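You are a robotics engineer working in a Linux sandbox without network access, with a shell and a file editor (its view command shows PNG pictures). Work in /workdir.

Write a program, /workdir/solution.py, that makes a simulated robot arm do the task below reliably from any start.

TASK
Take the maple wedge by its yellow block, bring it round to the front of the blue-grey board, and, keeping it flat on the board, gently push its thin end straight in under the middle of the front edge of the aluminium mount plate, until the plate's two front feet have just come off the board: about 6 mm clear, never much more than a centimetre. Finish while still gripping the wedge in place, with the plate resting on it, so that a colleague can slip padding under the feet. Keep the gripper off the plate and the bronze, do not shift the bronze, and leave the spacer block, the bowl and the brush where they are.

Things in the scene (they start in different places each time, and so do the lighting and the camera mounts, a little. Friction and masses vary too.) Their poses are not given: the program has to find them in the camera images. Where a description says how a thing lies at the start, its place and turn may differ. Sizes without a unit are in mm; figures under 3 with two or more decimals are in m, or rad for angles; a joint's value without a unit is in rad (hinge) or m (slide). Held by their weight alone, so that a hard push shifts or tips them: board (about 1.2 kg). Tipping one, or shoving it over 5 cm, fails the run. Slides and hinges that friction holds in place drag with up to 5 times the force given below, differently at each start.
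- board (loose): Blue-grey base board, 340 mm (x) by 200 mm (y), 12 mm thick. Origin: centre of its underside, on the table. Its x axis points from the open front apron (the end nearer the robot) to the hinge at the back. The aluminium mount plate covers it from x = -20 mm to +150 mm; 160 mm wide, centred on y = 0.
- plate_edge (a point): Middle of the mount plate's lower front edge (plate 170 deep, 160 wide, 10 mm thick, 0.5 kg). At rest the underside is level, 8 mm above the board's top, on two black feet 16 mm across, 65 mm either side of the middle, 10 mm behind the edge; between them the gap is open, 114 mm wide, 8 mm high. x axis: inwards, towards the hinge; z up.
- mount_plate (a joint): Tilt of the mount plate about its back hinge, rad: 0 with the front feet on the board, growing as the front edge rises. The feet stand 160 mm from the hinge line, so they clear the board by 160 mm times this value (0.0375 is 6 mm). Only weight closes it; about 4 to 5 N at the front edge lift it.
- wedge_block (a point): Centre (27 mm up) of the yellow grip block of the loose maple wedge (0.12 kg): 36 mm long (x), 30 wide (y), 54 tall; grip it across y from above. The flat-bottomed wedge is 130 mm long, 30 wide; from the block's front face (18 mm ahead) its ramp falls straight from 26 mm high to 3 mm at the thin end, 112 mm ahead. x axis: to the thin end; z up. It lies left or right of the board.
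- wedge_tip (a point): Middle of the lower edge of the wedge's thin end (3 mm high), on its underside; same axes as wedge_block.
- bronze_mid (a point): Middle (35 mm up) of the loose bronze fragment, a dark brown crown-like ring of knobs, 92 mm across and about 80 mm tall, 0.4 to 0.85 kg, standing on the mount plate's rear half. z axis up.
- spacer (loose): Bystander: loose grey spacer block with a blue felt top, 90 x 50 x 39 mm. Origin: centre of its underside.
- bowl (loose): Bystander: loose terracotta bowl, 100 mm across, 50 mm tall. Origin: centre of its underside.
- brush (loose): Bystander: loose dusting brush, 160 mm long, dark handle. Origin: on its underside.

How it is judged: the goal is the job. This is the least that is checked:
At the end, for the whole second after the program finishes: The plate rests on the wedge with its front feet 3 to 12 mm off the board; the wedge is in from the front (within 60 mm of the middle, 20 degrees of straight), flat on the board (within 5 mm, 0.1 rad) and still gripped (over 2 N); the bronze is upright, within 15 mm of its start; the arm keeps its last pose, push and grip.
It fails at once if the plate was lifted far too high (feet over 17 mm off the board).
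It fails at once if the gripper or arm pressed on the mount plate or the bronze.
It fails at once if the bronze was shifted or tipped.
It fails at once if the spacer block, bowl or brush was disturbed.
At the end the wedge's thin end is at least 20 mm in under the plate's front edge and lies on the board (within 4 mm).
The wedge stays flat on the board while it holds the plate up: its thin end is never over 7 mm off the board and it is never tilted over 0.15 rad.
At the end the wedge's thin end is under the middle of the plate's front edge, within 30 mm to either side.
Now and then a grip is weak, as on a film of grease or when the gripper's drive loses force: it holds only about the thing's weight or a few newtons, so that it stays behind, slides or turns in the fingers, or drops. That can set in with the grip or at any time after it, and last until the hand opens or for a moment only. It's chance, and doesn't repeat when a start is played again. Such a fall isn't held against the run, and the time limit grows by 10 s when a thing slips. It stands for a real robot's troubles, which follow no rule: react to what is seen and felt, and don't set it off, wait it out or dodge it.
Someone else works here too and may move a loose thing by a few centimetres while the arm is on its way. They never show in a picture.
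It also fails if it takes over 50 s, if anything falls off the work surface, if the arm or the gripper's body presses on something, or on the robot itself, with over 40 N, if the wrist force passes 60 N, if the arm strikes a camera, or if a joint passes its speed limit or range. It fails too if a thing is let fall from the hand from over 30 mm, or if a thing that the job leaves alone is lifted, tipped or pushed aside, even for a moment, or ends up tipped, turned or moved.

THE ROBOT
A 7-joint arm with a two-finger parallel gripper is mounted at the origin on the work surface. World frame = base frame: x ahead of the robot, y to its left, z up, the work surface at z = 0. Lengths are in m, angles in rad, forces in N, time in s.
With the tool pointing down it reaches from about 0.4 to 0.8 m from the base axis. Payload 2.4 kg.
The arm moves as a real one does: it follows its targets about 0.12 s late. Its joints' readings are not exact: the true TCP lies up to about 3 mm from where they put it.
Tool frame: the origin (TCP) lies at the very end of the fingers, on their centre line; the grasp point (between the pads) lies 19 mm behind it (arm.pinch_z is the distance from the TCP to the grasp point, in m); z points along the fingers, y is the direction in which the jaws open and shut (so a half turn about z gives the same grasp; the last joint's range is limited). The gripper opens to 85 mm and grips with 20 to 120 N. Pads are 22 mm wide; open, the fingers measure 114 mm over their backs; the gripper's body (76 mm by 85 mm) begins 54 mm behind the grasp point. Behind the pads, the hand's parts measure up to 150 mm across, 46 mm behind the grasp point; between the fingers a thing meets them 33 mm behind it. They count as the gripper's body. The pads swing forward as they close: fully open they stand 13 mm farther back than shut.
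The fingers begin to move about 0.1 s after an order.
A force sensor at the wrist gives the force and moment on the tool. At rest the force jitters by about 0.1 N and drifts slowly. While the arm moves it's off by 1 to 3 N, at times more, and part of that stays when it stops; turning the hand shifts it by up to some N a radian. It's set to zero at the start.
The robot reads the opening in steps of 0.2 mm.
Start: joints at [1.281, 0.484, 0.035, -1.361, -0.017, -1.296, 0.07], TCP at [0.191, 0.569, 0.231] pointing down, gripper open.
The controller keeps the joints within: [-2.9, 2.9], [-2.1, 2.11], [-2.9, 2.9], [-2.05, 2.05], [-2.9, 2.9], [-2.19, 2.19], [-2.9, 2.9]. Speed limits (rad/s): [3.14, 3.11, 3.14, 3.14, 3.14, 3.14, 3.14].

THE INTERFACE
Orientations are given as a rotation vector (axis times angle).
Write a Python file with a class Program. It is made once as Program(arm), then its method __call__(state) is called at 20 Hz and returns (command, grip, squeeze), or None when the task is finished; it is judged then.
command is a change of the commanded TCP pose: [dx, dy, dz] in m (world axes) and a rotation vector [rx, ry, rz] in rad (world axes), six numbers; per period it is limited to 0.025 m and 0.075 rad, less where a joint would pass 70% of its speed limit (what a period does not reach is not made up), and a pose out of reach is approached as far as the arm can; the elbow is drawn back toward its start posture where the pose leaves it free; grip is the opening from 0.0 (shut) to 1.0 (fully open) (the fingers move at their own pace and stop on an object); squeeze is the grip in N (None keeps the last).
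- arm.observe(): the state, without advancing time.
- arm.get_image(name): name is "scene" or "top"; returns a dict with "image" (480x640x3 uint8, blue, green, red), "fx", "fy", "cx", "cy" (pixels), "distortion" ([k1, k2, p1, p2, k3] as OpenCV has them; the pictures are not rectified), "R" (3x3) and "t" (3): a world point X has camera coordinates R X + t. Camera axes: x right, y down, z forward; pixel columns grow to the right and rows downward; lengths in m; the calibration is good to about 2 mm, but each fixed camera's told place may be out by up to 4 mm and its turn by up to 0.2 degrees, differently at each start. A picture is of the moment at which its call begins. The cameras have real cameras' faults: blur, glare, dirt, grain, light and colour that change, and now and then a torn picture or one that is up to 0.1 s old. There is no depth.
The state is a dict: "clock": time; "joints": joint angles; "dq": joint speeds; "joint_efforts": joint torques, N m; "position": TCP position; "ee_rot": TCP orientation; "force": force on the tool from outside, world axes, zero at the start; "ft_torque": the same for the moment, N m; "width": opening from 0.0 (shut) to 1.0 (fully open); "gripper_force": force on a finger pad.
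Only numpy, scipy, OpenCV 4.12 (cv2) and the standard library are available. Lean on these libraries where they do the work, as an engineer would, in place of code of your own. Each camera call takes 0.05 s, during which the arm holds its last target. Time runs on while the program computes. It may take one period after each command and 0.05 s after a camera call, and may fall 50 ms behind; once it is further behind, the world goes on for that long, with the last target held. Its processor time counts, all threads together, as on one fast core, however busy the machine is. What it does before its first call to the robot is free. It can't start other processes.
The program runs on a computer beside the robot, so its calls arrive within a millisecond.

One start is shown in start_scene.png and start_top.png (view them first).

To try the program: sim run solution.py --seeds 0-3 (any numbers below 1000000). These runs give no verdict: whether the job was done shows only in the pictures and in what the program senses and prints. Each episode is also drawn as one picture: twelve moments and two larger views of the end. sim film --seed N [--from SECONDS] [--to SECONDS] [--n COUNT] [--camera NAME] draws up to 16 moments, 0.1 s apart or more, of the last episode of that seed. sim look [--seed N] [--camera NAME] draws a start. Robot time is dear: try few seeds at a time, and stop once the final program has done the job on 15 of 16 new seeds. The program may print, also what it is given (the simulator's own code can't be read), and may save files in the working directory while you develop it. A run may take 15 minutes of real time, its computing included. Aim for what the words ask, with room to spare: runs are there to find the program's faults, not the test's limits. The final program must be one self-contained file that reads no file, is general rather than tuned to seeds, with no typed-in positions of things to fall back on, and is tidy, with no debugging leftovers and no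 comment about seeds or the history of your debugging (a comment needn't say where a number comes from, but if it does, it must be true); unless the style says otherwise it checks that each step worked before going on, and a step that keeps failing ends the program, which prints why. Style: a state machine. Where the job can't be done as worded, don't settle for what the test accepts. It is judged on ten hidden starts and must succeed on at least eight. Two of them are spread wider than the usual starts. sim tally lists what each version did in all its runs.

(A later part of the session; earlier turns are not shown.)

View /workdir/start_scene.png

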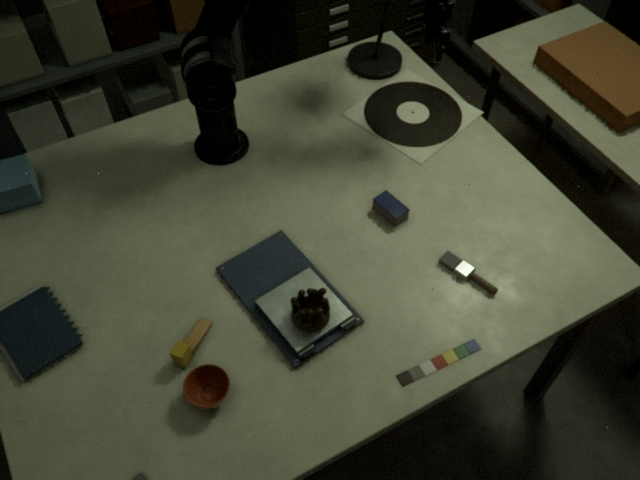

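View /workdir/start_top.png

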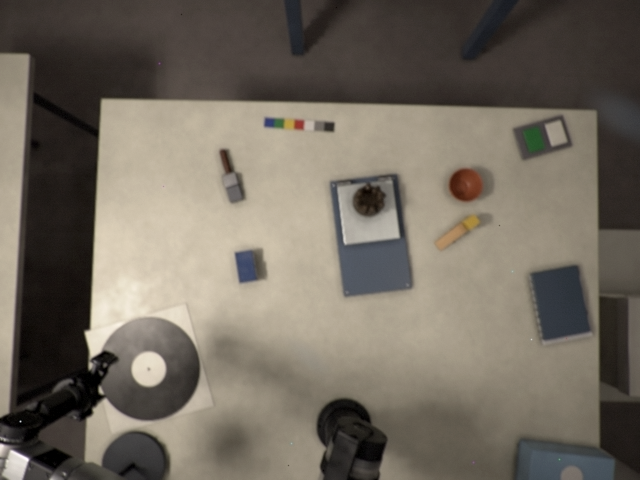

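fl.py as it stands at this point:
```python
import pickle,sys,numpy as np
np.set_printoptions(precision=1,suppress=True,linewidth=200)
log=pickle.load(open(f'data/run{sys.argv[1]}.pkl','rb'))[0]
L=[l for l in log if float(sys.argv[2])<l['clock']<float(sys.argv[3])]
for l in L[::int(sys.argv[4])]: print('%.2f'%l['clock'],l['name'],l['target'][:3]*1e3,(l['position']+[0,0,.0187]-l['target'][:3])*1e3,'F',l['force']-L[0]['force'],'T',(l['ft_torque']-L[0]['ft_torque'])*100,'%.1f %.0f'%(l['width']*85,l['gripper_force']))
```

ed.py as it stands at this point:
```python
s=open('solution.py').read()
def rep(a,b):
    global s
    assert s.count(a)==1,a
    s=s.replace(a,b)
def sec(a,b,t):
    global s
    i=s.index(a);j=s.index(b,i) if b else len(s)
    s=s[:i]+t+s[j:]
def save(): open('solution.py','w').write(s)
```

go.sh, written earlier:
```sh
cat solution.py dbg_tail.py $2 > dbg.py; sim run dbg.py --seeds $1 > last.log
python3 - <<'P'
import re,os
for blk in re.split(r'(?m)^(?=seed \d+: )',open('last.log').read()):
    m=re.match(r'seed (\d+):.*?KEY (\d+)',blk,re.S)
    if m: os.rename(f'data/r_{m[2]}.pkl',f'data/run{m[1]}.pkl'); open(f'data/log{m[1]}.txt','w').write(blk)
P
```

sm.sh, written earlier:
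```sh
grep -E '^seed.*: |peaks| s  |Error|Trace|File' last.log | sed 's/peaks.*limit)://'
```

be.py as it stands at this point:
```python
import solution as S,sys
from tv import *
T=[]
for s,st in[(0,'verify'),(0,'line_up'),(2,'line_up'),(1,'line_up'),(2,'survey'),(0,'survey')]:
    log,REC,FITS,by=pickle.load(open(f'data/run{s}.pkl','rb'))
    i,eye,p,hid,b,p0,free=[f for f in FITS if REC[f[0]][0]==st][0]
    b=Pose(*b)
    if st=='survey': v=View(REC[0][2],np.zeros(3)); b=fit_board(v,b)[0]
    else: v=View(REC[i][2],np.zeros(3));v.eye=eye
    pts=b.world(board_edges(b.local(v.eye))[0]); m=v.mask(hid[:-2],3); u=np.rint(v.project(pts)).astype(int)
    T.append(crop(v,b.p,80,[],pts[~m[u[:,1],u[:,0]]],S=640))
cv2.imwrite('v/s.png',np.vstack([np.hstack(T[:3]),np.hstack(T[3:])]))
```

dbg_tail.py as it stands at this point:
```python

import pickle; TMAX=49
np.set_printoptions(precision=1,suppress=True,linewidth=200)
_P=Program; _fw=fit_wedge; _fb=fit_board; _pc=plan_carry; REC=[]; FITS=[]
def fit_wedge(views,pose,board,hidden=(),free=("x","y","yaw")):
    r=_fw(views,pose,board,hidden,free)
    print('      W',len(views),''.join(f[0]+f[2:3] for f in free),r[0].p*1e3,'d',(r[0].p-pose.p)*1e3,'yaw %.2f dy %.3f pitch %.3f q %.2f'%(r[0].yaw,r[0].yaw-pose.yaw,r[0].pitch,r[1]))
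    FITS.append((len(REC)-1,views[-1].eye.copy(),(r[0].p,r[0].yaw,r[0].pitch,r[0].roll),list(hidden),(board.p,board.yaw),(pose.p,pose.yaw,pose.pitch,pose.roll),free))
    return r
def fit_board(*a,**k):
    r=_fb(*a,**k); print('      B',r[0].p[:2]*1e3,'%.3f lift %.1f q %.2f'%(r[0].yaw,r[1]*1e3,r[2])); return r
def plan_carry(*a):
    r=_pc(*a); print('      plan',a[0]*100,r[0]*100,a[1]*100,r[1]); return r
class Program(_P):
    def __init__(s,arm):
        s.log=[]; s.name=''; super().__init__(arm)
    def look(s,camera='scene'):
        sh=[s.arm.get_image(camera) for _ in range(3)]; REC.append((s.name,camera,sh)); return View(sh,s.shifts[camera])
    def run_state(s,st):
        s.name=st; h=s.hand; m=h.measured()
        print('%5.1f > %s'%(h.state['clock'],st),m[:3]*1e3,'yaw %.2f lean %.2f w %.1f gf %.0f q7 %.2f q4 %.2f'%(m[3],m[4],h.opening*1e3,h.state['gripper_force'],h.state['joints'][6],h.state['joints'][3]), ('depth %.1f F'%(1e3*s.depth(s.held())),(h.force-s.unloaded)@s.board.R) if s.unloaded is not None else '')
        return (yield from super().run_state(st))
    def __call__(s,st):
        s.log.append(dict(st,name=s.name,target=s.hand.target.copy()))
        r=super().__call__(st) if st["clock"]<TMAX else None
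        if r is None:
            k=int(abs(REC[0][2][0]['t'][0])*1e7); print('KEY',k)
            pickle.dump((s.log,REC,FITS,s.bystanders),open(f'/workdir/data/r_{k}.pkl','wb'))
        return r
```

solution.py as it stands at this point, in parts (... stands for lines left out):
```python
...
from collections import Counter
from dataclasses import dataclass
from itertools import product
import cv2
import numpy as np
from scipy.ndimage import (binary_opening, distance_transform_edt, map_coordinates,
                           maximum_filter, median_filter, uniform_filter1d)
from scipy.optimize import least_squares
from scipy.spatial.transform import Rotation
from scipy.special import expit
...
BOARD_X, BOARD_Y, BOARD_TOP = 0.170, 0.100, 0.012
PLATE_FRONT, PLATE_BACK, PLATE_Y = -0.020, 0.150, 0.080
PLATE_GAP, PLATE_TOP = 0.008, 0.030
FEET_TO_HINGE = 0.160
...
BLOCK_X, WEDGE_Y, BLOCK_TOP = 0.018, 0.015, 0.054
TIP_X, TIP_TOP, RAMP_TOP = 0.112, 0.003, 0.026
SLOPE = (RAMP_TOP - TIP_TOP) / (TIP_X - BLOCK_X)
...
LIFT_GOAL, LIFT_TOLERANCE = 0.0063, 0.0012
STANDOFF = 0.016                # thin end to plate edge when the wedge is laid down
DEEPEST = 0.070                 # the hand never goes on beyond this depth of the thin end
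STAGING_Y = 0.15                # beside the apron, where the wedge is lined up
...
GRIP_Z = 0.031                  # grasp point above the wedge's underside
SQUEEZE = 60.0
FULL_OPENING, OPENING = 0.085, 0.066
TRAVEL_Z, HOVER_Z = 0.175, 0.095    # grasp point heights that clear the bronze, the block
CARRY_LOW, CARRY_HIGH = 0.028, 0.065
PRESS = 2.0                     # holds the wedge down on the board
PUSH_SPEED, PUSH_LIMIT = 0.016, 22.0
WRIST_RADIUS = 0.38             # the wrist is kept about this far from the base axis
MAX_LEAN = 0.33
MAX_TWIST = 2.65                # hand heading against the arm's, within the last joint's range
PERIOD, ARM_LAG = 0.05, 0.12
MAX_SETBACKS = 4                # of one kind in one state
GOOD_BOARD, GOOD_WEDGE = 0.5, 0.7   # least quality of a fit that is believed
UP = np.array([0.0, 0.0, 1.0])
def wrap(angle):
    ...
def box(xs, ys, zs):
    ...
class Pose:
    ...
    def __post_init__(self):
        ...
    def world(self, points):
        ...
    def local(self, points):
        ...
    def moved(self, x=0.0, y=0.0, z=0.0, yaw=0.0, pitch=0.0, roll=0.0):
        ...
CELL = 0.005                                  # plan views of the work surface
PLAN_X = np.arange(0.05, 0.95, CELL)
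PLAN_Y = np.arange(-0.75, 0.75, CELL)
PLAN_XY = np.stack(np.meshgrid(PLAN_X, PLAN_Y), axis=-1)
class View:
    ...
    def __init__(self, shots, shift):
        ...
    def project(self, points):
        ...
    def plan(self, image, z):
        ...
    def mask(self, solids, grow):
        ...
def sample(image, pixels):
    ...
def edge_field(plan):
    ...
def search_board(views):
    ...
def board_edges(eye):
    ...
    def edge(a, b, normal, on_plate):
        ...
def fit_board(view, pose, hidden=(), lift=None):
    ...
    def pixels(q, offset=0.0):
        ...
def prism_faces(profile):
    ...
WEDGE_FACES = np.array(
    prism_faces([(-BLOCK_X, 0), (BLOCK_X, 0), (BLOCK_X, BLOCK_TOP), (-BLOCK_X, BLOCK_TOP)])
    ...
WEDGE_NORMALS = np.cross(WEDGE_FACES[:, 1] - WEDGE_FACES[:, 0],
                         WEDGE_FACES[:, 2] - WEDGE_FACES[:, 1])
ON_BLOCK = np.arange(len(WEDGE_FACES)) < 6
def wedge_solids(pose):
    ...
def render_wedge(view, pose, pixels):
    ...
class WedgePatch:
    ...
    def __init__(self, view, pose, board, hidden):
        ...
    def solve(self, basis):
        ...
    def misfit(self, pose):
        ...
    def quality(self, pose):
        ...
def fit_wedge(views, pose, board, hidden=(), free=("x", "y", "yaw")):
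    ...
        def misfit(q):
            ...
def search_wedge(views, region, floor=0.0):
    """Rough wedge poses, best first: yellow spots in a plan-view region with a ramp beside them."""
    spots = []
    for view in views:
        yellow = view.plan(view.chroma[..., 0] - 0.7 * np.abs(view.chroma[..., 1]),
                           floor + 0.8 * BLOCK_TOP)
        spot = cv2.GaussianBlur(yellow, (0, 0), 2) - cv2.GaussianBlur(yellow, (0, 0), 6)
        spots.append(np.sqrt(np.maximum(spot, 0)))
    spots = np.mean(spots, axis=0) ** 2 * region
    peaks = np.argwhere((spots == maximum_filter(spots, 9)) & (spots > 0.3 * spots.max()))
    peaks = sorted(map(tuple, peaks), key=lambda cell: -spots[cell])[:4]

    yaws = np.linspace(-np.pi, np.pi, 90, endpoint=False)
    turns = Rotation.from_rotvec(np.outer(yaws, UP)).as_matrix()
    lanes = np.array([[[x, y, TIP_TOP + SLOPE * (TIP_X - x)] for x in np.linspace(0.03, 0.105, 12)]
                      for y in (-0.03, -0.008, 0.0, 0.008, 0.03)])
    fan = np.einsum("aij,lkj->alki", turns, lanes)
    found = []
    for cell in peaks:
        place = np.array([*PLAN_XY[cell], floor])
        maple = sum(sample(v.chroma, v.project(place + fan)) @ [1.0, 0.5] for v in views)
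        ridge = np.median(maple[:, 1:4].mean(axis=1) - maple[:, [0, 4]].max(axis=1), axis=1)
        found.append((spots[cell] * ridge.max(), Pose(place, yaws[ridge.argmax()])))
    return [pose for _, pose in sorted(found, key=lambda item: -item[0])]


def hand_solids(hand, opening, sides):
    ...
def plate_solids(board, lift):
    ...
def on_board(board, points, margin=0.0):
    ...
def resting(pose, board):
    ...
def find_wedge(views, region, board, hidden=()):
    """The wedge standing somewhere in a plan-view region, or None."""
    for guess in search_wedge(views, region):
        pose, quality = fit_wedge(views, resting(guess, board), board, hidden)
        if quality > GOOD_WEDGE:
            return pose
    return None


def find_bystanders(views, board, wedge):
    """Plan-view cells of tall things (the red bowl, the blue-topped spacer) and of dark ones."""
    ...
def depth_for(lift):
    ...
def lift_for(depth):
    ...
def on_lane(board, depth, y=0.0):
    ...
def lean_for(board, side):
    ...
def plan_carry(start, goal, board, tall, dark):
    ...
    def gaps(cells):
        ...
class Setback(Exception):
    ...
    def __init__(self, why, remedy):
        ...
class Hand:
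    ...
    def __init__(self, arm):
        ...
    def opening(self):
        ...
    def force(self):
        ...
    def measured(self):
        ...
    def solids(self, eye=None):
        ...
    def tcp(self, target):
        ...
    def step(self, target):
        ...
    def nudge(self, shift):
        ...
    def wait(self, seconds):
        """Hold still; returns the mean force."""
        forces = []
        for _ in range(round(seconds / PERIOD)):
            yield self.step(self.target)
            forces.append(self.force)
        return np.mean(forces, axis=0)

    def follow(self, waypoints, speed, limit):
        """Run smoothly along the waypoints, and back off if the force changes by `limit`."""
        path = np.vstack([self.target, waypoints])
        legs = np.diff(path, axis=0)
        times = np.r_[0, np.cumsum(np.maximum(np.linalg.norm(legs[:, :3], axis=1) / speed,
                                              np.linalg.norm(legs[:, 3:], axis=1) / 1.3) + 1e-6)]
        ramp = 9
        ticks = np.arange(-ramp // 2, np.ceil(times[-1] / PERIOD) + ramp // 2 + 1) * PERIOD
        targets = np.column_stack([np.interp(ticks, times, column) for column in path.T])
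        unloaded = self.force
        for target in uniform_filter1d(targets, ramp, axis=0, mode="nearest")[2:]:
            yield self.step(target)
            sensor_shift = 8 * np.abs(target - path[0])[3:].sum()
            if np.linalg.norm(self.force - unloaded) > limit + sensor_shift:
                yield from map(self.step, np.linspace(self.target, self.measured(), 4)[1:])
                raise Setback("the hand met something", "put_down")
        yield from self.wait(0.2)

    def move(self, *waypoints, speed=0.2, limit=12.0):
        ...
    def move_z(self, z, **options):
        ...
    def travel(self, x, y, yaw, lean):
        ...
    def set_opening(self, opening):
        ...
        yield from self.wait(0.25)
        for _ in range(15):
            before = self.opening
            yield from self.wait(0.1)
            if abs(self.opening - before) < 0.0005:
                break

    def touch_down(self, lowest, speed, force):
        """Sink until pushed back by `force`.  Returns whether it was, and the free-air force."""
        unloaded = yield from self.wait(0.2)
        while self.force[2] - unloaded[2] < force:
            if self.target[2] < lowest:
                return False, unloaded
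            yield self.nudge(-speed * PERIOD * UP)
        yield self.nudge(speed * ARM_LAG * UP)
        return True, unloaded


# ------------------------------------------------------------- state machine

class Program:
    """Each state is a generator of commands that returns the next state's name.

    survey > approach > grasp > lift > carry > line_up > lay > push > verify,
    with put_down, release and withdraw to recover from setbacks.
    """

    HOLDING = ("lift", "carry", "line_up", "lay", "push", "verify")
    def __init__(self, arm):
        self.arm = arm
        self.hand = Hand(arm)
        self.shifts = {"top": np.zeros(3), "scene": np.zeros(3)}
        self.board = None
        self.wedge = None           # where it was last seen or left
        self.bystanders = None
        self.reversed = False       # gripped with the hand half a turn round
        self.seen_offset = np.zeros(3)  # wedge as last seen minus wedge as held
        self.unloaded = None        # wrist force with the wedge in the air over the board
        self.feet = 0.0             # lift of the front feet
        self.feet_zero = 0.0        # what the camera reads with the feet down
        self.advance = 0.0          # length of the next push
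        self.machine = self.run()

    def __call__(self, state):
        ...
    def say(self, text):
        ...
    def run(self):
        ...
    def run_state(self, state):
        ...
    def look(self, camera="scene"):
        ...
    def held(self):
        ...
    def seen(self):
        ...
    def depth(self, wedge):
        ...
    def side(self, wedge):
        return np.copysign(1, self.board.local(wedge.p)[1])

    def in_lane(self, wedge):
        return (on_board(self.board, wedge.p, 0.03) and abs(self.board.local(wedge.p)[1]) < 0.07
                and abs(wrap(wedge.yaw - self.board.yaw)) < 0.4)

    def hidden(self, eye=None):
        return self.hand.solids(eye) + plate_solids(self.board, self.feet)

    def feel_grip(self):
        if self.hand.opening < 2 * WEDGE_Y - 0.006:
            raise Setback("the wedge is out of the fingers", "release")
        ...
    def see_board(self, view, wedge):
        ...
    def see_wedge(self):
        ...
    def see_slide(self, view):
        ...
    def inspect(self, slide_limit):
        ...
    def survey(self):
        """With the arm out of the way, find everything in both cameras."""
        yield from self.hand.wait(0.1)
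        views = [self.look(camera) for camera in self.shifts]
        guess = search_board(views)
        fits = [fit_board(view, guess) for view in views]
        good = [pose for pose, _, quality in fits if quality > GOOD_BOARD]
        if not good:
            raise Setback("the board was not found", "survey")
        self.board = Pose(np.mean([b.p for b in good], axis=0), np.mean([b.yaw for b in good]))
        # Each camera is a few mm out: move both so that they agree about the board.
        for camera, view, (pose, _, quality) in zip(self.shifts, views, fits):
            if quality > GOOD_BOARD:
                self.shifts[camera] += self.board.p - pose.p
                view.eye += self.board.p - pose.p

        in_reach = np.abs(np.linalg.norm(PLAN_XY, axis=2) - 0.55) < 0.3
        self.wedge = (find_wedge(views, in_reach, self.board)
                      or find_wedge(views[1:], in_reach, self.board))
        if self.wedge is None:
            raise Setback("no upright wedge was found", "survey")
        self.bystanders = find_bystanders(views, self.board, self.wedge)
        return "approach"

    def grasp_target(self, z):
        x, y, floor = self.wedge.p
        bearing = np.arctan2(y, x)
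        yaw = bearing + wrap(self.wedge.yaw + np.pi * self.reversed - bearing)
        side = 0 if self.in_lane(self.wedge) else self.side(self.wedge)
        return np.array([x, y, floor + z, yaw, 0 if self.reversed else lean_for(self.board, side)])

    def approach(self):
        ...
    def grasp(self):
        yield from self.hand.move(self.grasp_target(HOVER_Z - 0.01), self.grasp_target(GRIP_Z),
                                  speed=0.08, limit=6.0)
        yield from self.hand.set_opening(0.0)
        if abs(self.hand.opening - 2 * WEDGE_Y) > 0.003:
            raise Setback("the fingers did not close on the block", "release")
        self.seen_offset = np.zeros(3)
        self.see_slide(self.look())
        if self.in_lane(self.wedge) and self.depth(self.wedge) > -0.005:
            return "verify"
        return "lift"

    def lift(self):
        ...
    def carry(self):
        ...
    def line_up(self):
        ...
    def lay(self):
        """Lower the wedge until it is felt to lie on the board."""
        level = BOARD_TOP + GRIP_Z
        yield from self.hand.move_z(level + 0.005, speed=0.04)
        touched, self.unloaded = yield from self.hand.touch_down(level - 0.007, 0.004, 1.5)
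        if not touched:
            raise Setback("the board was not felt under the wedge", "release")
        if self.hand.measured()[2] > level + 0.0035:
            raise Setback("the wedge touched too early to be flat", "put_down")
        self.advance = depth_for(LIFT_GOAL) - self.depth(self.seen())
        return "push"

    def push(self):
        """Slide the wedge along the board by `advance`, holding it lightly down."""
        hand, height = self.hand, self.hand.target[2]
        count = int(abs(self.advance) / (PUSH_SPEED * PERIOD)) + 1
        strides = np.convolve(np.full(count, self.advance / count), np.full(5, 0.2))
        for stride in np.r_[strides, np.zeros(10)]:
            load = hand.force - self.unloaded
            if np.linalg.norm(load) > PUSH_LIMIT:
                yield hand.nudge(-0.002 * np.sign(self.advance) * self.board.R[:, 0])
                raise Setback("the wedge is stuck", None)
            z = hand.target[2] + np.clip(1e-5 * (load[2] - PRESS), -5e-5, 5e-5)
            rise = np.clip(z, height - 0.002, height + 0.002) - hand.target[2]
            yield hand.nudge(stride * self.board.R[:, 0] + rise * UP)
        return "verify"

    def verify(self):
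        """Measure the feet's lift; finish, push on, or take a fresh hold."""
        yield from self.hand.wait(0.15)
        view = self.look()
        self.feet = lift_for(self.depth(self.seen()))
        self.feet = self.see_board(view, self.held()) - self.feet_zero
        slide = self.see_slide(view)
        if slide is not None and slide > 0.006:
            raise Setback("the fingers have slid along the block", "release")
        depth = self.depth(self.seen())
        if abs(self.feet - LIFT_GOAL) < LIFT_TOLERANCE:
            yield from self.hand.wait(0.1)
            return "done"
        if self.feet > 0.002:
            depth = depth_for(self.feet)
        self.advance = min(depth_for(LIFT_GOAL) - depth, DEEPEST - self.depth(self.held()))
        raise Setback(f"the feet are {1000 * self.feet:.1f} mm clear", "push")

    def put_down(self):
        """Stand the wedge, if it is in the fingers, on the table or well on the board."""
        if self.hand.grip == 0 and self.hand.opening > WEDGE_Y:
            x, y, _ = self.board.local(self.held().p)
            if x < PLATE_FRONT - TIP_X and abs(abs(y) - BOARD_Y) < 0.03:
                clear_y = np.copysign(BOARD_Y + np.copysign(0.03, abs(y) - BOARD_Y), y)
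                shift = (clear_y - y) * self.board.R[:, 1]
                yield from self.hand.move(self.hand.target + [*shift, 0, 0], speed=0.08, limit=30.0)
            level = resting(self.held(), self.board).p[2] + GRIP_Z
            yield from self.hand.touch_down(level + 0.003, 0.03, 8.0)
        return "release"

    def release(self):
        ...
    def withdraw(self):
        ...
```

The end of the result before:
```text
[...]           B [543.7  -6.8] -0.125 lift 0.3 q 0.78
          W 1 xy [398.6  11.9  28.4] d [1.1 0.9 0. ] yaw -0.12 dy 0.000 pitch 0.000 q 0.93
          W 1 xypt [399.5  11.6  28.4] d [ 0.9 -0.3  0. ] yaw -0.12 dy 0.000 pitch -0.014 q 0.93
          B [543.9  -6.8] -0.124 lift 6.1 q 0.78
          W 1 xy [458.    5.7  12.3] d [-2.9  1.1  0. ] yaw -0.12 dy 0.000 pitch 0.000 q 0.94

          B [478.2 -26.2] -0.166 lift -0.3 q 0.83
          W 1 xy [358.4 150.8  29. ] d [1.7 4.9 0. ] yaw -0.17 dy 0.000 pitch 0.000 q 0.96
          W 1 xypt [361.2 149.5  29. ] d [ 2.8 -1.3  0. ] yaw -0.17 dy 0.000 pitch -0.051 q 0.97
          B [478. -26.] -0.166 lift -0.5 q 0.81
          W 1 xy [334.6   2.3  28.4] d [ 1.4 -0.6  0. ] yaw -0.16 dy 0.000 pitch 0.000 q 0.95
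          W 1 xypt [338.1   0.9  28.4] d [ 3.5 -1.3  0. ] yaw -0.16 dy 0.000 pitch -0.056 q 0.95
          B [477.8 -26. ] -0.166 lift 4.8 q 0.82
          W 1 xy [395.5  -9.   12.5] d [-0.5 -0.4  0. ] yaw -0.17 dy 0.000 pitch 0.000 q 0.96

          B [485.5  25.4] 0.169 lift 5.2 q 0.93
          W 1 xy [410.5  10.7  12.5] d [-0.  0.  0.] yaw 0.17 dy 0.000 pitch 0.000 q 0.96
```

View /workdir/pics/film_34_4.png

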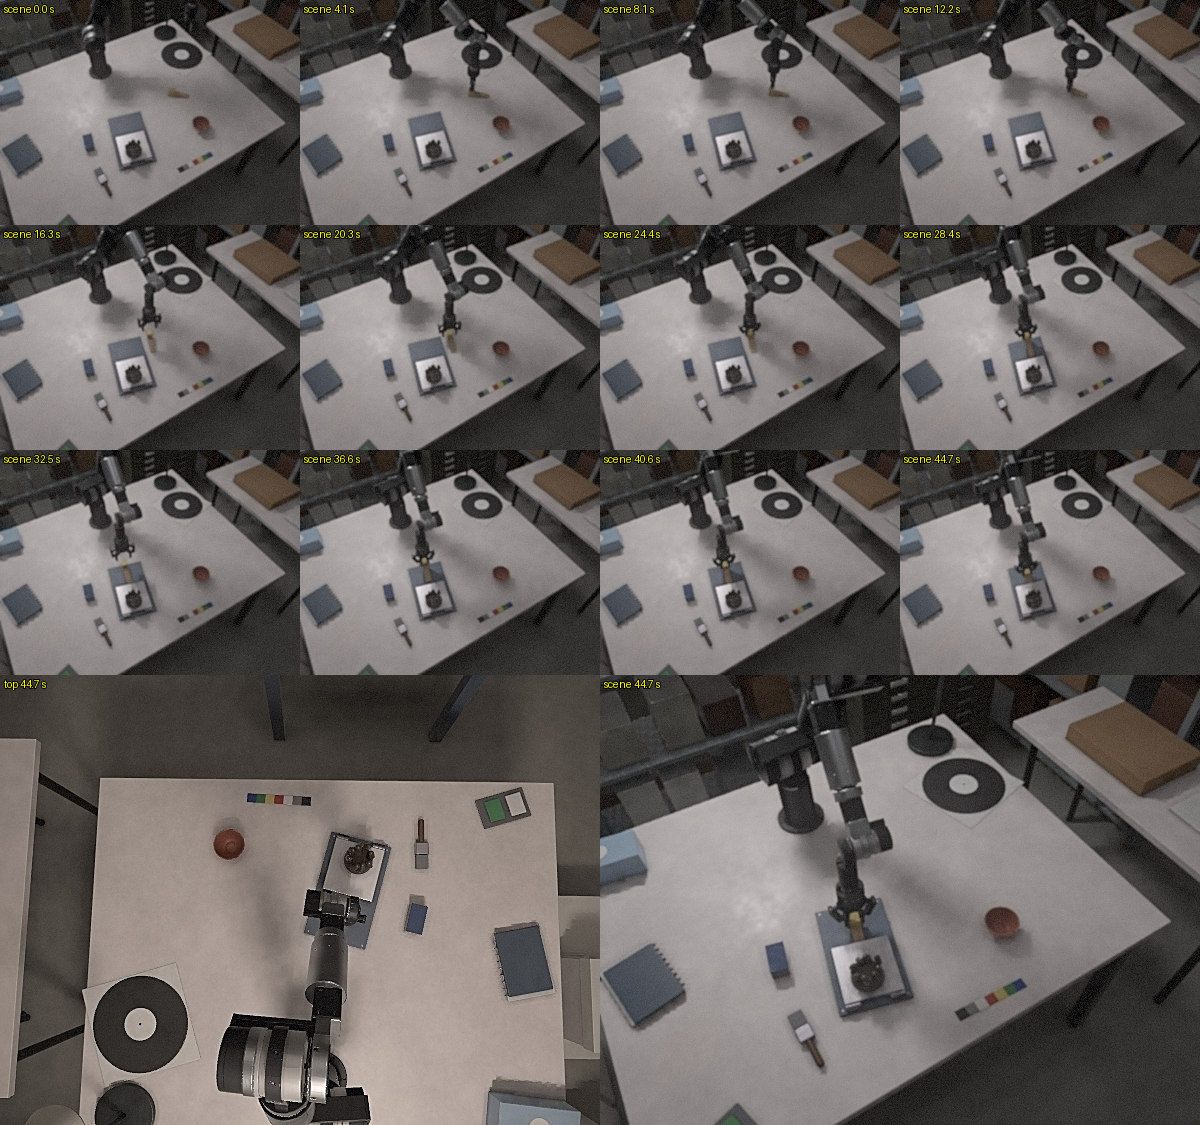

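```bash
cd /workdir; rm -f data/r_*; cat > on.py <<'E'
import pickle,sys,re,numpy as np
from scipy.spatial.transform import Rotation as Ro
for s in sys.argv[1:]:
  try:
    log=pickle.load(open(f'data/run{s}.pkl','rb'))[0]
    i=max(k for k,l in enumerate(log) if l['name']=='lay');L=log[i+1:]
    R=Ro.from_rotvec(L[0]['ee_rot']).as_matrix();a=np.arctan2(R[1,0],R[0,0]);u=np.array([np.cos(a),np.sin(a),0])
    F0=np.mean([l['force'] for l in log[i-10:i-3]],0)
    d=np.array([(l['position']-L[0]['position'])@u for l in L])*1e3;F=np.array([l['force']-F0 for l in L]);fx=-F@u;fz=F[:,2]
    m=(d>4)&(d<26);c=np.polyfit(fz[m],fx[m],1);e=fx-np.clip(c[0],0,.7)*fz;e-=np.median(e[m])
    k=np.argmax((e>1.2)&(d>26))
    print(s,'touch lift %.1f'%((d[-1]-d[k]+.5)*.2447*160/170),'cam',re.findall(r'done: the feet are (\S+)',open(f'data/log{s}.txt').read()),'onset at %.1f'%(d[k]-16),'fx max %.1f fz %.1f..%.1f mid sd %.1f end %.1f'%(fx.max(),fz.min(),fz.max(),fz[(d>10)&(d<55)].std(),fz[-1]),'regrip' if any(l['name']=='grasp' for l in L) else '')
  except Exception as x: print(s,x)
E
python3 on.py 1 2 3 5 6 7 8; python3 fl.py 3 16.5 22 2
```

```text
1 touch lift 5.8 cam ['5.4'] onset at 22.1 fx max 6.5 fz -2.9..13.7 mid sd 2.0 end -2.9 
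2 touch lift 6.0 cam ['5.9'] onset at 24.1 fx max 6.9 fz -5.4..15.6 mid sd 5.0 end -5.1 
3 touch lift 6.1 cam ['5.9'] onset at 16.8 fx max 6.0 fz -0.9..12.0 mid sd 1.8 end 11.0 
5 touch lift 6.3 cam ['5.8'] onset at 19.7 fx max 5.9 fz -3.0..13.2 mid sd 1.8 end -3.0 
6 touch lift 6.3 cam ['5.7'] onset at 16.2 fx max 4.6 fz -0.8..7.0 mid sd 1.9 end 5.1 
7 touch lift 6.5 cam ['5.3'] onset at 18.9 fx max 5.3 fz -3.7..12.5 mid sd 1.1 end -3.7 
8 touch lift 8.1 cam ['6.1'] onset at 15.8 fx max 4.6 fz -2.5..12.5 mid sd 0.7 end -2.5 
16.52 lay [401.2  20.5  43. ] [0.1 0.3 0.8] F [0. 0. 0.] T [0. 0. 0.] 29.3 60
16.62 lay [401.2  20.5  42.6] [0.1 0.3 0.8] F [0.  0.1 0.1] T [0.1 0.  0.2] 29.3 60
16.72 lay [401.2  20.5  42.2] [0.2 0.3 0.8] F [-0.3  0.1  4.2] T [ 6.7 12.3  0.4] 29.3 60
16.82 push [401.3  20.5  42.7] [-0.   0.3  0.3] F [0.1 0.8 6.3] T [23.3  2.6  0.4] 29.3 61
16.92 push [402.1  20.5  42.8] [-0.8  0.3  0.2] F [0.4 0.7 4.1] T [17.2 -5.2 -0.6] 29.3 60
17.02 push [403.6  20.6  42.9] [-2.   0.2  0.2] F [-1.3 -0.2  5.5] T [ 1.1 27.   0.7] 29.3 60
17.12 push [405.2  20.7  42.9] [-2.   0.4  0.2] F [0.  0.2 0.9] T [1.8 5.7 0.6] 29.3 60
17.22 push [406.7  20.8  42.9] [-1.8  0.1  0.3] F [0.3 0.2 0. ] T [0.3 0.3 0.5] 29.3 60
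17.32 push [408.3  20.9  42.8] [-1.8 -0.2  0.4] F [ 0.2 -0.  -0.3] T [-0.2  0.4 -0.1] 29.3 60
17.42 push [409.9  20.9  42.8] [-1.7  0.1  0.3] F [-0.1  0.1 -0.1] T [ 0.2  0.4 -0.2] 29.3 60
17.52 push [411.5  21.   42.7] [-1.7  0.3  0.3] F [-0.   0.3 -0.3] T [1.  1.3 0.4] 29.3 60
17.62 push [413.1  21.1  42.7] [-1.7  0.2  0.4] F [-0.1  0.3  0.4] T [0.5 2.7 0.3] 29.3 60
17.72 push [414.7  21.2  42.7] [-1.7  0.2  0.4] F [-0.   0.2  1.1] T [1.4 5.5 0.3] 29.3 60
17.82 push [416.3  21.3  42.7] [-1.7  0.2  0.4] F [-0.3  0.3  1.5] T [1.8 9.2 0.7] 29.3 60
17.92 push [417.9  21.4  42.7] [-1.7  0.2  0.4] F [-0.4  0.3  1.9] T [ 2.  11.9  0.5] 29.3 60
18.02 push [419.5  21.4  42.7] [-1.7  0.2  0.4] F [-0.6 -0.1  2.6] T [ 2.3 14.3  1.2] 29.3 60
18.12 push [421.1  21.5  42.7] [-1.6  0.2  0.4] F [-0.7 -0.   2.9] T [ 2.8 16.5  1.1] 29.3 60
18.22 push [422.6  21.6  42.7] [-1.6  0.2  0.4] F [-0.3 -0.2  3.2] T [ 3.1 16.9  0.8] 29.3 60
18.32 push [424.2  21.7  42.7] [-1.6  0.2  0.4] F [-0.4  0.2  3.5] T [ 2.9 17.4  1.4] 29.3 60
18.42 push [425.8  21.8  42.7] [-1.6  0.2  0.4] F [-0.7  0.   3.1] T [ 3.  17.4  1. ] 29.3 60
18.52 push [427.4  21.9  42.8] [-1.6  0.2  0.3] F [-0.3 -0.2  3. ] T [ 2.4 16.   0.1] 29.3 60
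18.62 push [429.   22.   42.8] [-1.6  0.2  0.3] F [-0.3  0.2  2.6] T [ 2.9 15.5  0.6] 29.3 60
18.72 push [430.6  22.   42.8] [-1.6  0.2  0.3] F [-0.6  0.2  2.3] T [ 3.1 14.3  0.9] 29.3 60
18.82 push [432.2  22.1  42.8] [-1.6  0.2  0.3] F [-0.4  0.2  2.1] T [ 2.9 12.7  0.7] 29.3 60
18.92 push [433.8  22.2  42.8] [-1.6  0.2  0.3] F [-0.4  0.1  2.2] T [ 2.8 12.2  0.9] 29.3 60
19.02 push [435.4  22.3  42.8] [-1.7  0.2  0.3] F [-1.1  0.2  2.6] T [ 3.6 27.   0.6] 29.3 60
19.12 push [437.   22.4  42.8] [-2.6  0.2  0.3] F [-4.8 -0.   6.6] T [10.9 72.7  2.2] 29.3 60
19.22 push [438.5  22.5  42.9] [-2.9  0.1  0.2] F [-4.9 -0.2  5.5] T [ 8.3 68.8  1.8] 29.3 60
19.32 push [440.1  22.5  43. ] [-2.6  0.1  0.1] F [-4.3 -0.5  4.1] T [ 4.5 70.6  0.5] 29.3 60
19.42 push [441.7  22.6  43. ] [-2.3  0.2  0.1] F [-4.3 -0.6  3.1] T [ 3.3 71.2  0. ] 29.3 60
19.52 push [443.3  22.7  43.1] [-2.1  0.2  0.1] F [-3.9 -0.4  1.7] T [ 3.  71.4  0.5] 29.3 60
19.62 push [444.9  22.8  43. ] [-2.   0.3  0.1] F [-3.7 -0.3  0.8] T [ 2.3 70.   0.2] 29.3 60
19.72 push [446.5  22.9  43. ] [-1.9  0.3  0.2] F [-3.5 -0.1  0.2] T [ 1.9 69.7  0.5] 29.3 60
19.82 push [448.1  23.   43. ] [-1.8  0.3  0.2] F [-3.2 -0.4 -0.3] T [ 1.8 69.1  0.8] 29.3 60
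19.92 push [449.7  23.1  42.9] [-1.8  0.3  0.3] F [-3.6 -0.1 -0.5] T [ 1.8 69.4  0.4] 29.3 60
20.02 push [451.3  23.1  42.9] [-1.7  0.3  0.3] F [-3.4  0.1 -0.6] T [ 1.7 69.3  0.5] 29.3 60
20.12 push [452.9  23.2  42.8] [-1.7  0.3  0.4] F [-3.5 -0.2 -0.8] T [ 2.1 70.3  0.5] 29.3 60
20.22 push [454.5  23.3  42.8] [-1.7  0.2  0.4] F [-3.7 -0.  -0.2] T [ 2.9 72.7  0.6] 29.3 60
20.32 push [456.   23.4  42.7] [-1.7  0.2  0.4] F [-4.   0.1  0.4] T [ 3.3 75.9  1. ] 29.3 60
20.42 push [457.6  23.5  42.7] [-1.6  0.2  0.5] F [-4.  -0.2  1. ] T [ 4.5 78.7  1.7] 29.3 60
20.52 push [459.1  23.6  42.7] [-1.5  0.2  0.5] F [-4.1 -0.2  1.9] T [ 4.8 80.9  0.7] 29.3 60
20.62 push [459.9  23.6  42.7] [-0.8  0.2  0.5] F [-4.  -0.1  2.7] T [ 5.7 83.7  1.5] 29.3 60
20.72 push [460.   23.6  42.7] [-0.1  0.3  0.5] F [-4.5 -0.2  3.4] T [ 6.5 86.5  1.7] 29.3 60
20.82 push [460.   23.6  42.8] [0.1 0.3 0.4] F [-4.5 -0.   4.5] T [ 8.5 89.1  0.7] 29.3 60
20.92 push [460.   23.6  42.8] [0.1 0.3 0.3] F [-4.9  0.2  7.2] T [16.7 94.1  0.9] 29.3 60
21.02 push [460.   23.6  42.9] [0.1 0.3 0.2] F [-5.3  0.5  8.8] T [21.8 97.1  0.9] 29.3 61
21.12 push [460.   23.6  43. ] [0.1 0.3 0.1] F [-5.4  0.6 10.6] T [27.7 99.1  0.1] 29.3 61
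21.22 verify [460.   23.6  43.1] [0.1 0.3 0.1] F [-5.6  0.8 12.1] T [ 32.9 101.3  -0.3] 29.3 61
21.32 verify [460.   23.6  43.1] [0.1 0.3 0.1] F [-5.9  0.5 10.5] T [ 26.5 103.2   0.3] 29.3 61
21.57 verify [460.   23.6  43.1] [0.2 0.2 0.1] F [-5.7  0.5 11.1] T [ 27.8 100.3   3.3] 29.3 61
```

```bash
cd /workdir; python3 - <<'E'
from ed import *
rep('''                yield from map(self.step, np.linspace(self.target, self.measured(), 4)[1:])
                raise''','''                yield from self.halt()
                raise''')
rep('''    def follow(self''','''    def halt(self):
        """Take back the part of a move that the arm has not yet made."""
        here = self.measured()
        count = int(np.max(np.abs(here - self.target) / [0.012, 0.012, 0.012, 0.05, 0.05])) + 1
        yield from map(self.step, np.linspace(self.target, here, count + 1)[1:])

    def follow(self''')
rep('ridge = np.median(','ridge = np.mean(')
rep('''        pose, quality = fit_wedge(views, resting(guess, board), board, hidden)
        if quality > GOOD_WEDGE:
            return pose
''','''        pose, quality = fit_wedge(views, resting(guess, board), board, hidden)
        if len(set(on_board(board, np.vstack(wedge_solids(pose))))) > 1:
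            # It lies across the board's rim, so it may be tilted.
            pose, quality = fit_wedge(views, resting(pose, board), board, hidden,
                                      ("x", "y", "yaw", "pitch", "roll"))
        if quality > GOOD_WEDGE:
            return resting(Pose(pose.world(GRIP_Z * UP), pose.yaw), board)
''')
rep('''        self.wedge = (find_wedge(views, in_reach, self.board)
                      or find_wedge(views[1:], in_reach, self.board))''','''        plate = plate_solids(self.board, self.feet)
        self.wedge = (find_wedge(views, in_reach, self.board, plate)
                      or find_wedge(views[1:], in_reach, self.board, plate))''')
rep('''        self.advance = 0.0 ''','''        self.shortfall = None       # lift due by the wedge's depth minus lift seen, in this grip
        self.advance = 0.0 ''')
rep('''    def hidden(self, eye''','''    def under_plate(self, wedge):
        return self.in_lane(wedge) and self.depth(wedge) > -0.005

    def hidden(self, eye''')
rep('''        x, y, floor = self.wedge.p
        bearing = np.arctan2(y, x)
        yaw = bearing + wrap(self.wedge.yaw + np.pi''','''        (x, y, floor), yaw = self.wedge.p, self.wedge.yaw
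        if self.under_plate(self.wedge) and abs(wrap(yaw - self.board.yaw)) < 0.15:
            yaw = self.board.yaw
        bearing = np.arctan2(y, x)
        yaw = bearing + wrap(yaw + np.pi''')
rep('''        yield from self.hand.set_opening(0.0)
''','''        self.unloaded, self.shortfall = self.hand.force, None
        yield from self.hand.set_opening(0.0)
''')
rep('''        if self.in_lane(self.wedge) and self.depth(self.wedge) > -0.005:
            return "verify"
        return "lift"''','''        return "verify" if self.under_plate(self.wedge) else "lift"''')
rep('# wrist force with the wedge in the air over the board','# wrist force before the wedge bears on the board')
sec('''        yield from self.hand.move_z(level + 0.005''','''        if not touched:''','''        touched, self.unloaded = yield from self.hand.touch_down(level - 0.007, 1.5, level + 0.002)
''')
sec('    def touch_down','\n\n# ------------------------------------------------------------- state','''    def touch_down(self, lowest, force, creep_below=0.0):
        """Sink until pushed back by `force`.  Returns whether it was, and the free-air force."""
        unloaded = yield from self.wait(0.2)
        speed = 0.0
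        while self.force[2] - unloaded[2] < force:
            if self.target[2] < lowest:
                return False, unloaded
            speed = 0.004 if self.target[2] < creep_below else 0.013
            yield self.nudge(-speed * PERIOD * UP)
        yield self.nudge(speed * ARM_LAG * UP)
        return True, unloaded
''')
rep('touch_down(level + 0.003, 0.03, 8.0)','touch_down(level + 0.003, 4.0)')
rep('''        self.advance = depth_for(LIFT_GOAL) - self.depth(self.seen())
''','''        self.advance, self.shortfall = depth_for(LIFT_GOAL) - self.depth(self.seen()), 0.0
''')
rep('1e-5 * (load[2] - PRESS), -5e-5, 5e-5','5e-6 * (load[2] - PRESS), -3e-5, 5e-5')
rep('np.zeros(10)]','np.zeros(8)]')
sec('    def verify','    def put_down','''    def verify(self):
        """Judge the feet's lift by the plate and by the wedge; finish, push on, or grip afresh."""
        yield from self.hand.wait(0.1)
        view = self.look()
        self.feet = lift_for(self.depth(self.seen()))
        seen_lift = self.see_board(view, self.held()) - self.feet_zero
        slide = self.see_slide(view) or 0.0
        depth = self.depth(self.seen())
        before, self.shortfall = self.shortfall, lift_for(depth) - seen_lift
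        if before is not None and (slide > 0.007 or self.shortfall - before > 0.0028):
            self.feet = max(seen_lift, 0.0)
            self.seen_offset += min(depth_for(self.feet) - depth, 0.0) * self.board.R[:, 0]
            raise Setback("the fingers have slid along the block", "release")
        self.feet = seen_lift + self.shortfall / 3
        if abs(self.feet - LIFT_GOAL) < LIFT_TOLERANCE:
            yield from self.hand.wait(PERIOD)
            return "done"
        if self.feet > 0.002:
            depth = depth_for(self.feet)
        self.advance = min(depth_for(LIFT_GOAL) - depth, DEEPEST - self.depth(self.held()))
        raise Setback(f"the feet are {1000 * self.feet:.1f} mm clear", "push")

''')
save()
E
sed -i "s/REC.append((s.name,camera,sh))/m=dict(sh[0],image=np.maximum(np.minimum(sh[0]['image'],sh[1]['image']),np.minimum(np.maximum(sh[0]['image'],sh[1]['image']),sh[2]['image']))); REC.append((s.name,camera,[m]*3))/; s/TMAX=49/TMAX=49.5/" dbg_tail.py
cat > inj.py <<'E'
_Q=Program
class Program(_Q):
    """Test harness: loosen the fingers once at a chosen moment."""
    t0=None; n=0
    def __call__(s,st):
        r=super().__call__(st)
        if r is None or s.board is None: return r
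        s.n+= s.name=='carry'
        h=s.held(); y=abs(s.board.local(h.p)[1])
        fire={'carry':s.n==16,'rim':s.name=='line_up' and y<.108,'edge':s.name=='line_up' and y<.14,'push':s.name=='push' and s.depth(h)>.027,'grease':s.name=='push' and s.depth(h)>.022}[MODE]
        if fire and s.t0 is None: s.t0=st['clock']; s.say('INJECT '+MODE)
        T={'grease':1.3,'edge':.25}.get(MODE,.4)
        if s.t0 and st['clock']<s.t0+T: r=(r[0],.033/.085,r[2])
        return r
    def feel_grip(s):
        if MODE in('grease','edge') and s.t0 and s.hand.state['clock']<s.t0+1.8: return
        super().feel_grip()
E
for x in "carry 5" "rim 1" "edge 5" "push 7" "grease 8"; do set -- $x; (cat inj.py; echo "MODE='$1'") > i2.py; bash go.sh $2 i2.py; bash sm.sh; cp last.log inj_$1.log; done
```

```text
seed 5: ran (27.49 s, 0.24 s of it while the program computed)
   {'wrist_N': 24.52, 'joint_speed': 0.42}
      9.3 s  INJECT carry
      9.4 s  carry: the grip has gone weak
     26.2 s  done: the feet are 5.8 mm clear
seed 5 drawn, picture: /workdir/pics/film_35_5.png
seed 1: ran (33.46 s, 0.26 s of it while the program computed)
   {'wrist_N': 18.22, 'joint_speed': 0.19}
     10.3 s  INJECT rim
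     10.4 s  line_up: the grip has gone weak
     17.1 s  lift: the wedge did not come up with the hand
     32.2 s  done: the feet are 5.5 mm clear
seed 1 drawn, picture: /workdir/pics/film_36_1.png
seed 5: ran (39.83 s, 0.23 s of it while the program computed)
   {'wrist_N': 29.5, 'joint_speed': 0.44}
     11.0 s  INJECT edge
     11.4 s  line_up: the hand met something
     25.1 s  lay: the wedge touched too early to be flat
     38.5 s  done: the feet are 6.1 mm clear
seed 5 drawn, picture: /workdir/pics/film_37_5.png
seed 7: ran (27.65 s, 0.25 s of it while the program computed)
   {'wrist_N': 15.17, 'joint_speed': 0.41}
     17.9 s  INJECT push
     18.1 s  push: the grip has gone weak
     23.0 s  verify: the feet are 1.8 mm clear
     24.9 s  verify: the feet are 4.9 mm clear
     26.4 s  done: the feet are 7.0 mm clear
seed 7 drawn, picture: /workdir/pics/film_38_7.png
seed 8: ran (29.17 s, 0.22 s of it while the program computed)
   {'wrist_N': 17.42, 'joint_speed': 0.29}; upsets: ['wedge was moved 16 mm at 3.6 s']
      4.0 s  approach: the wedge has moved
     17.8 s  INJECT grease
     19.5 s  verify: the fingers have slid along the block
     24.4 s  verify: the feet are 1.4 mm clear
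     26.3 s  verify: the feet are 4.6 mm clear
     27.9 s  done: the feet are 6.4 mm clear
seed 8 drawn, picture: /workdir/pics/film_39_8.png
```

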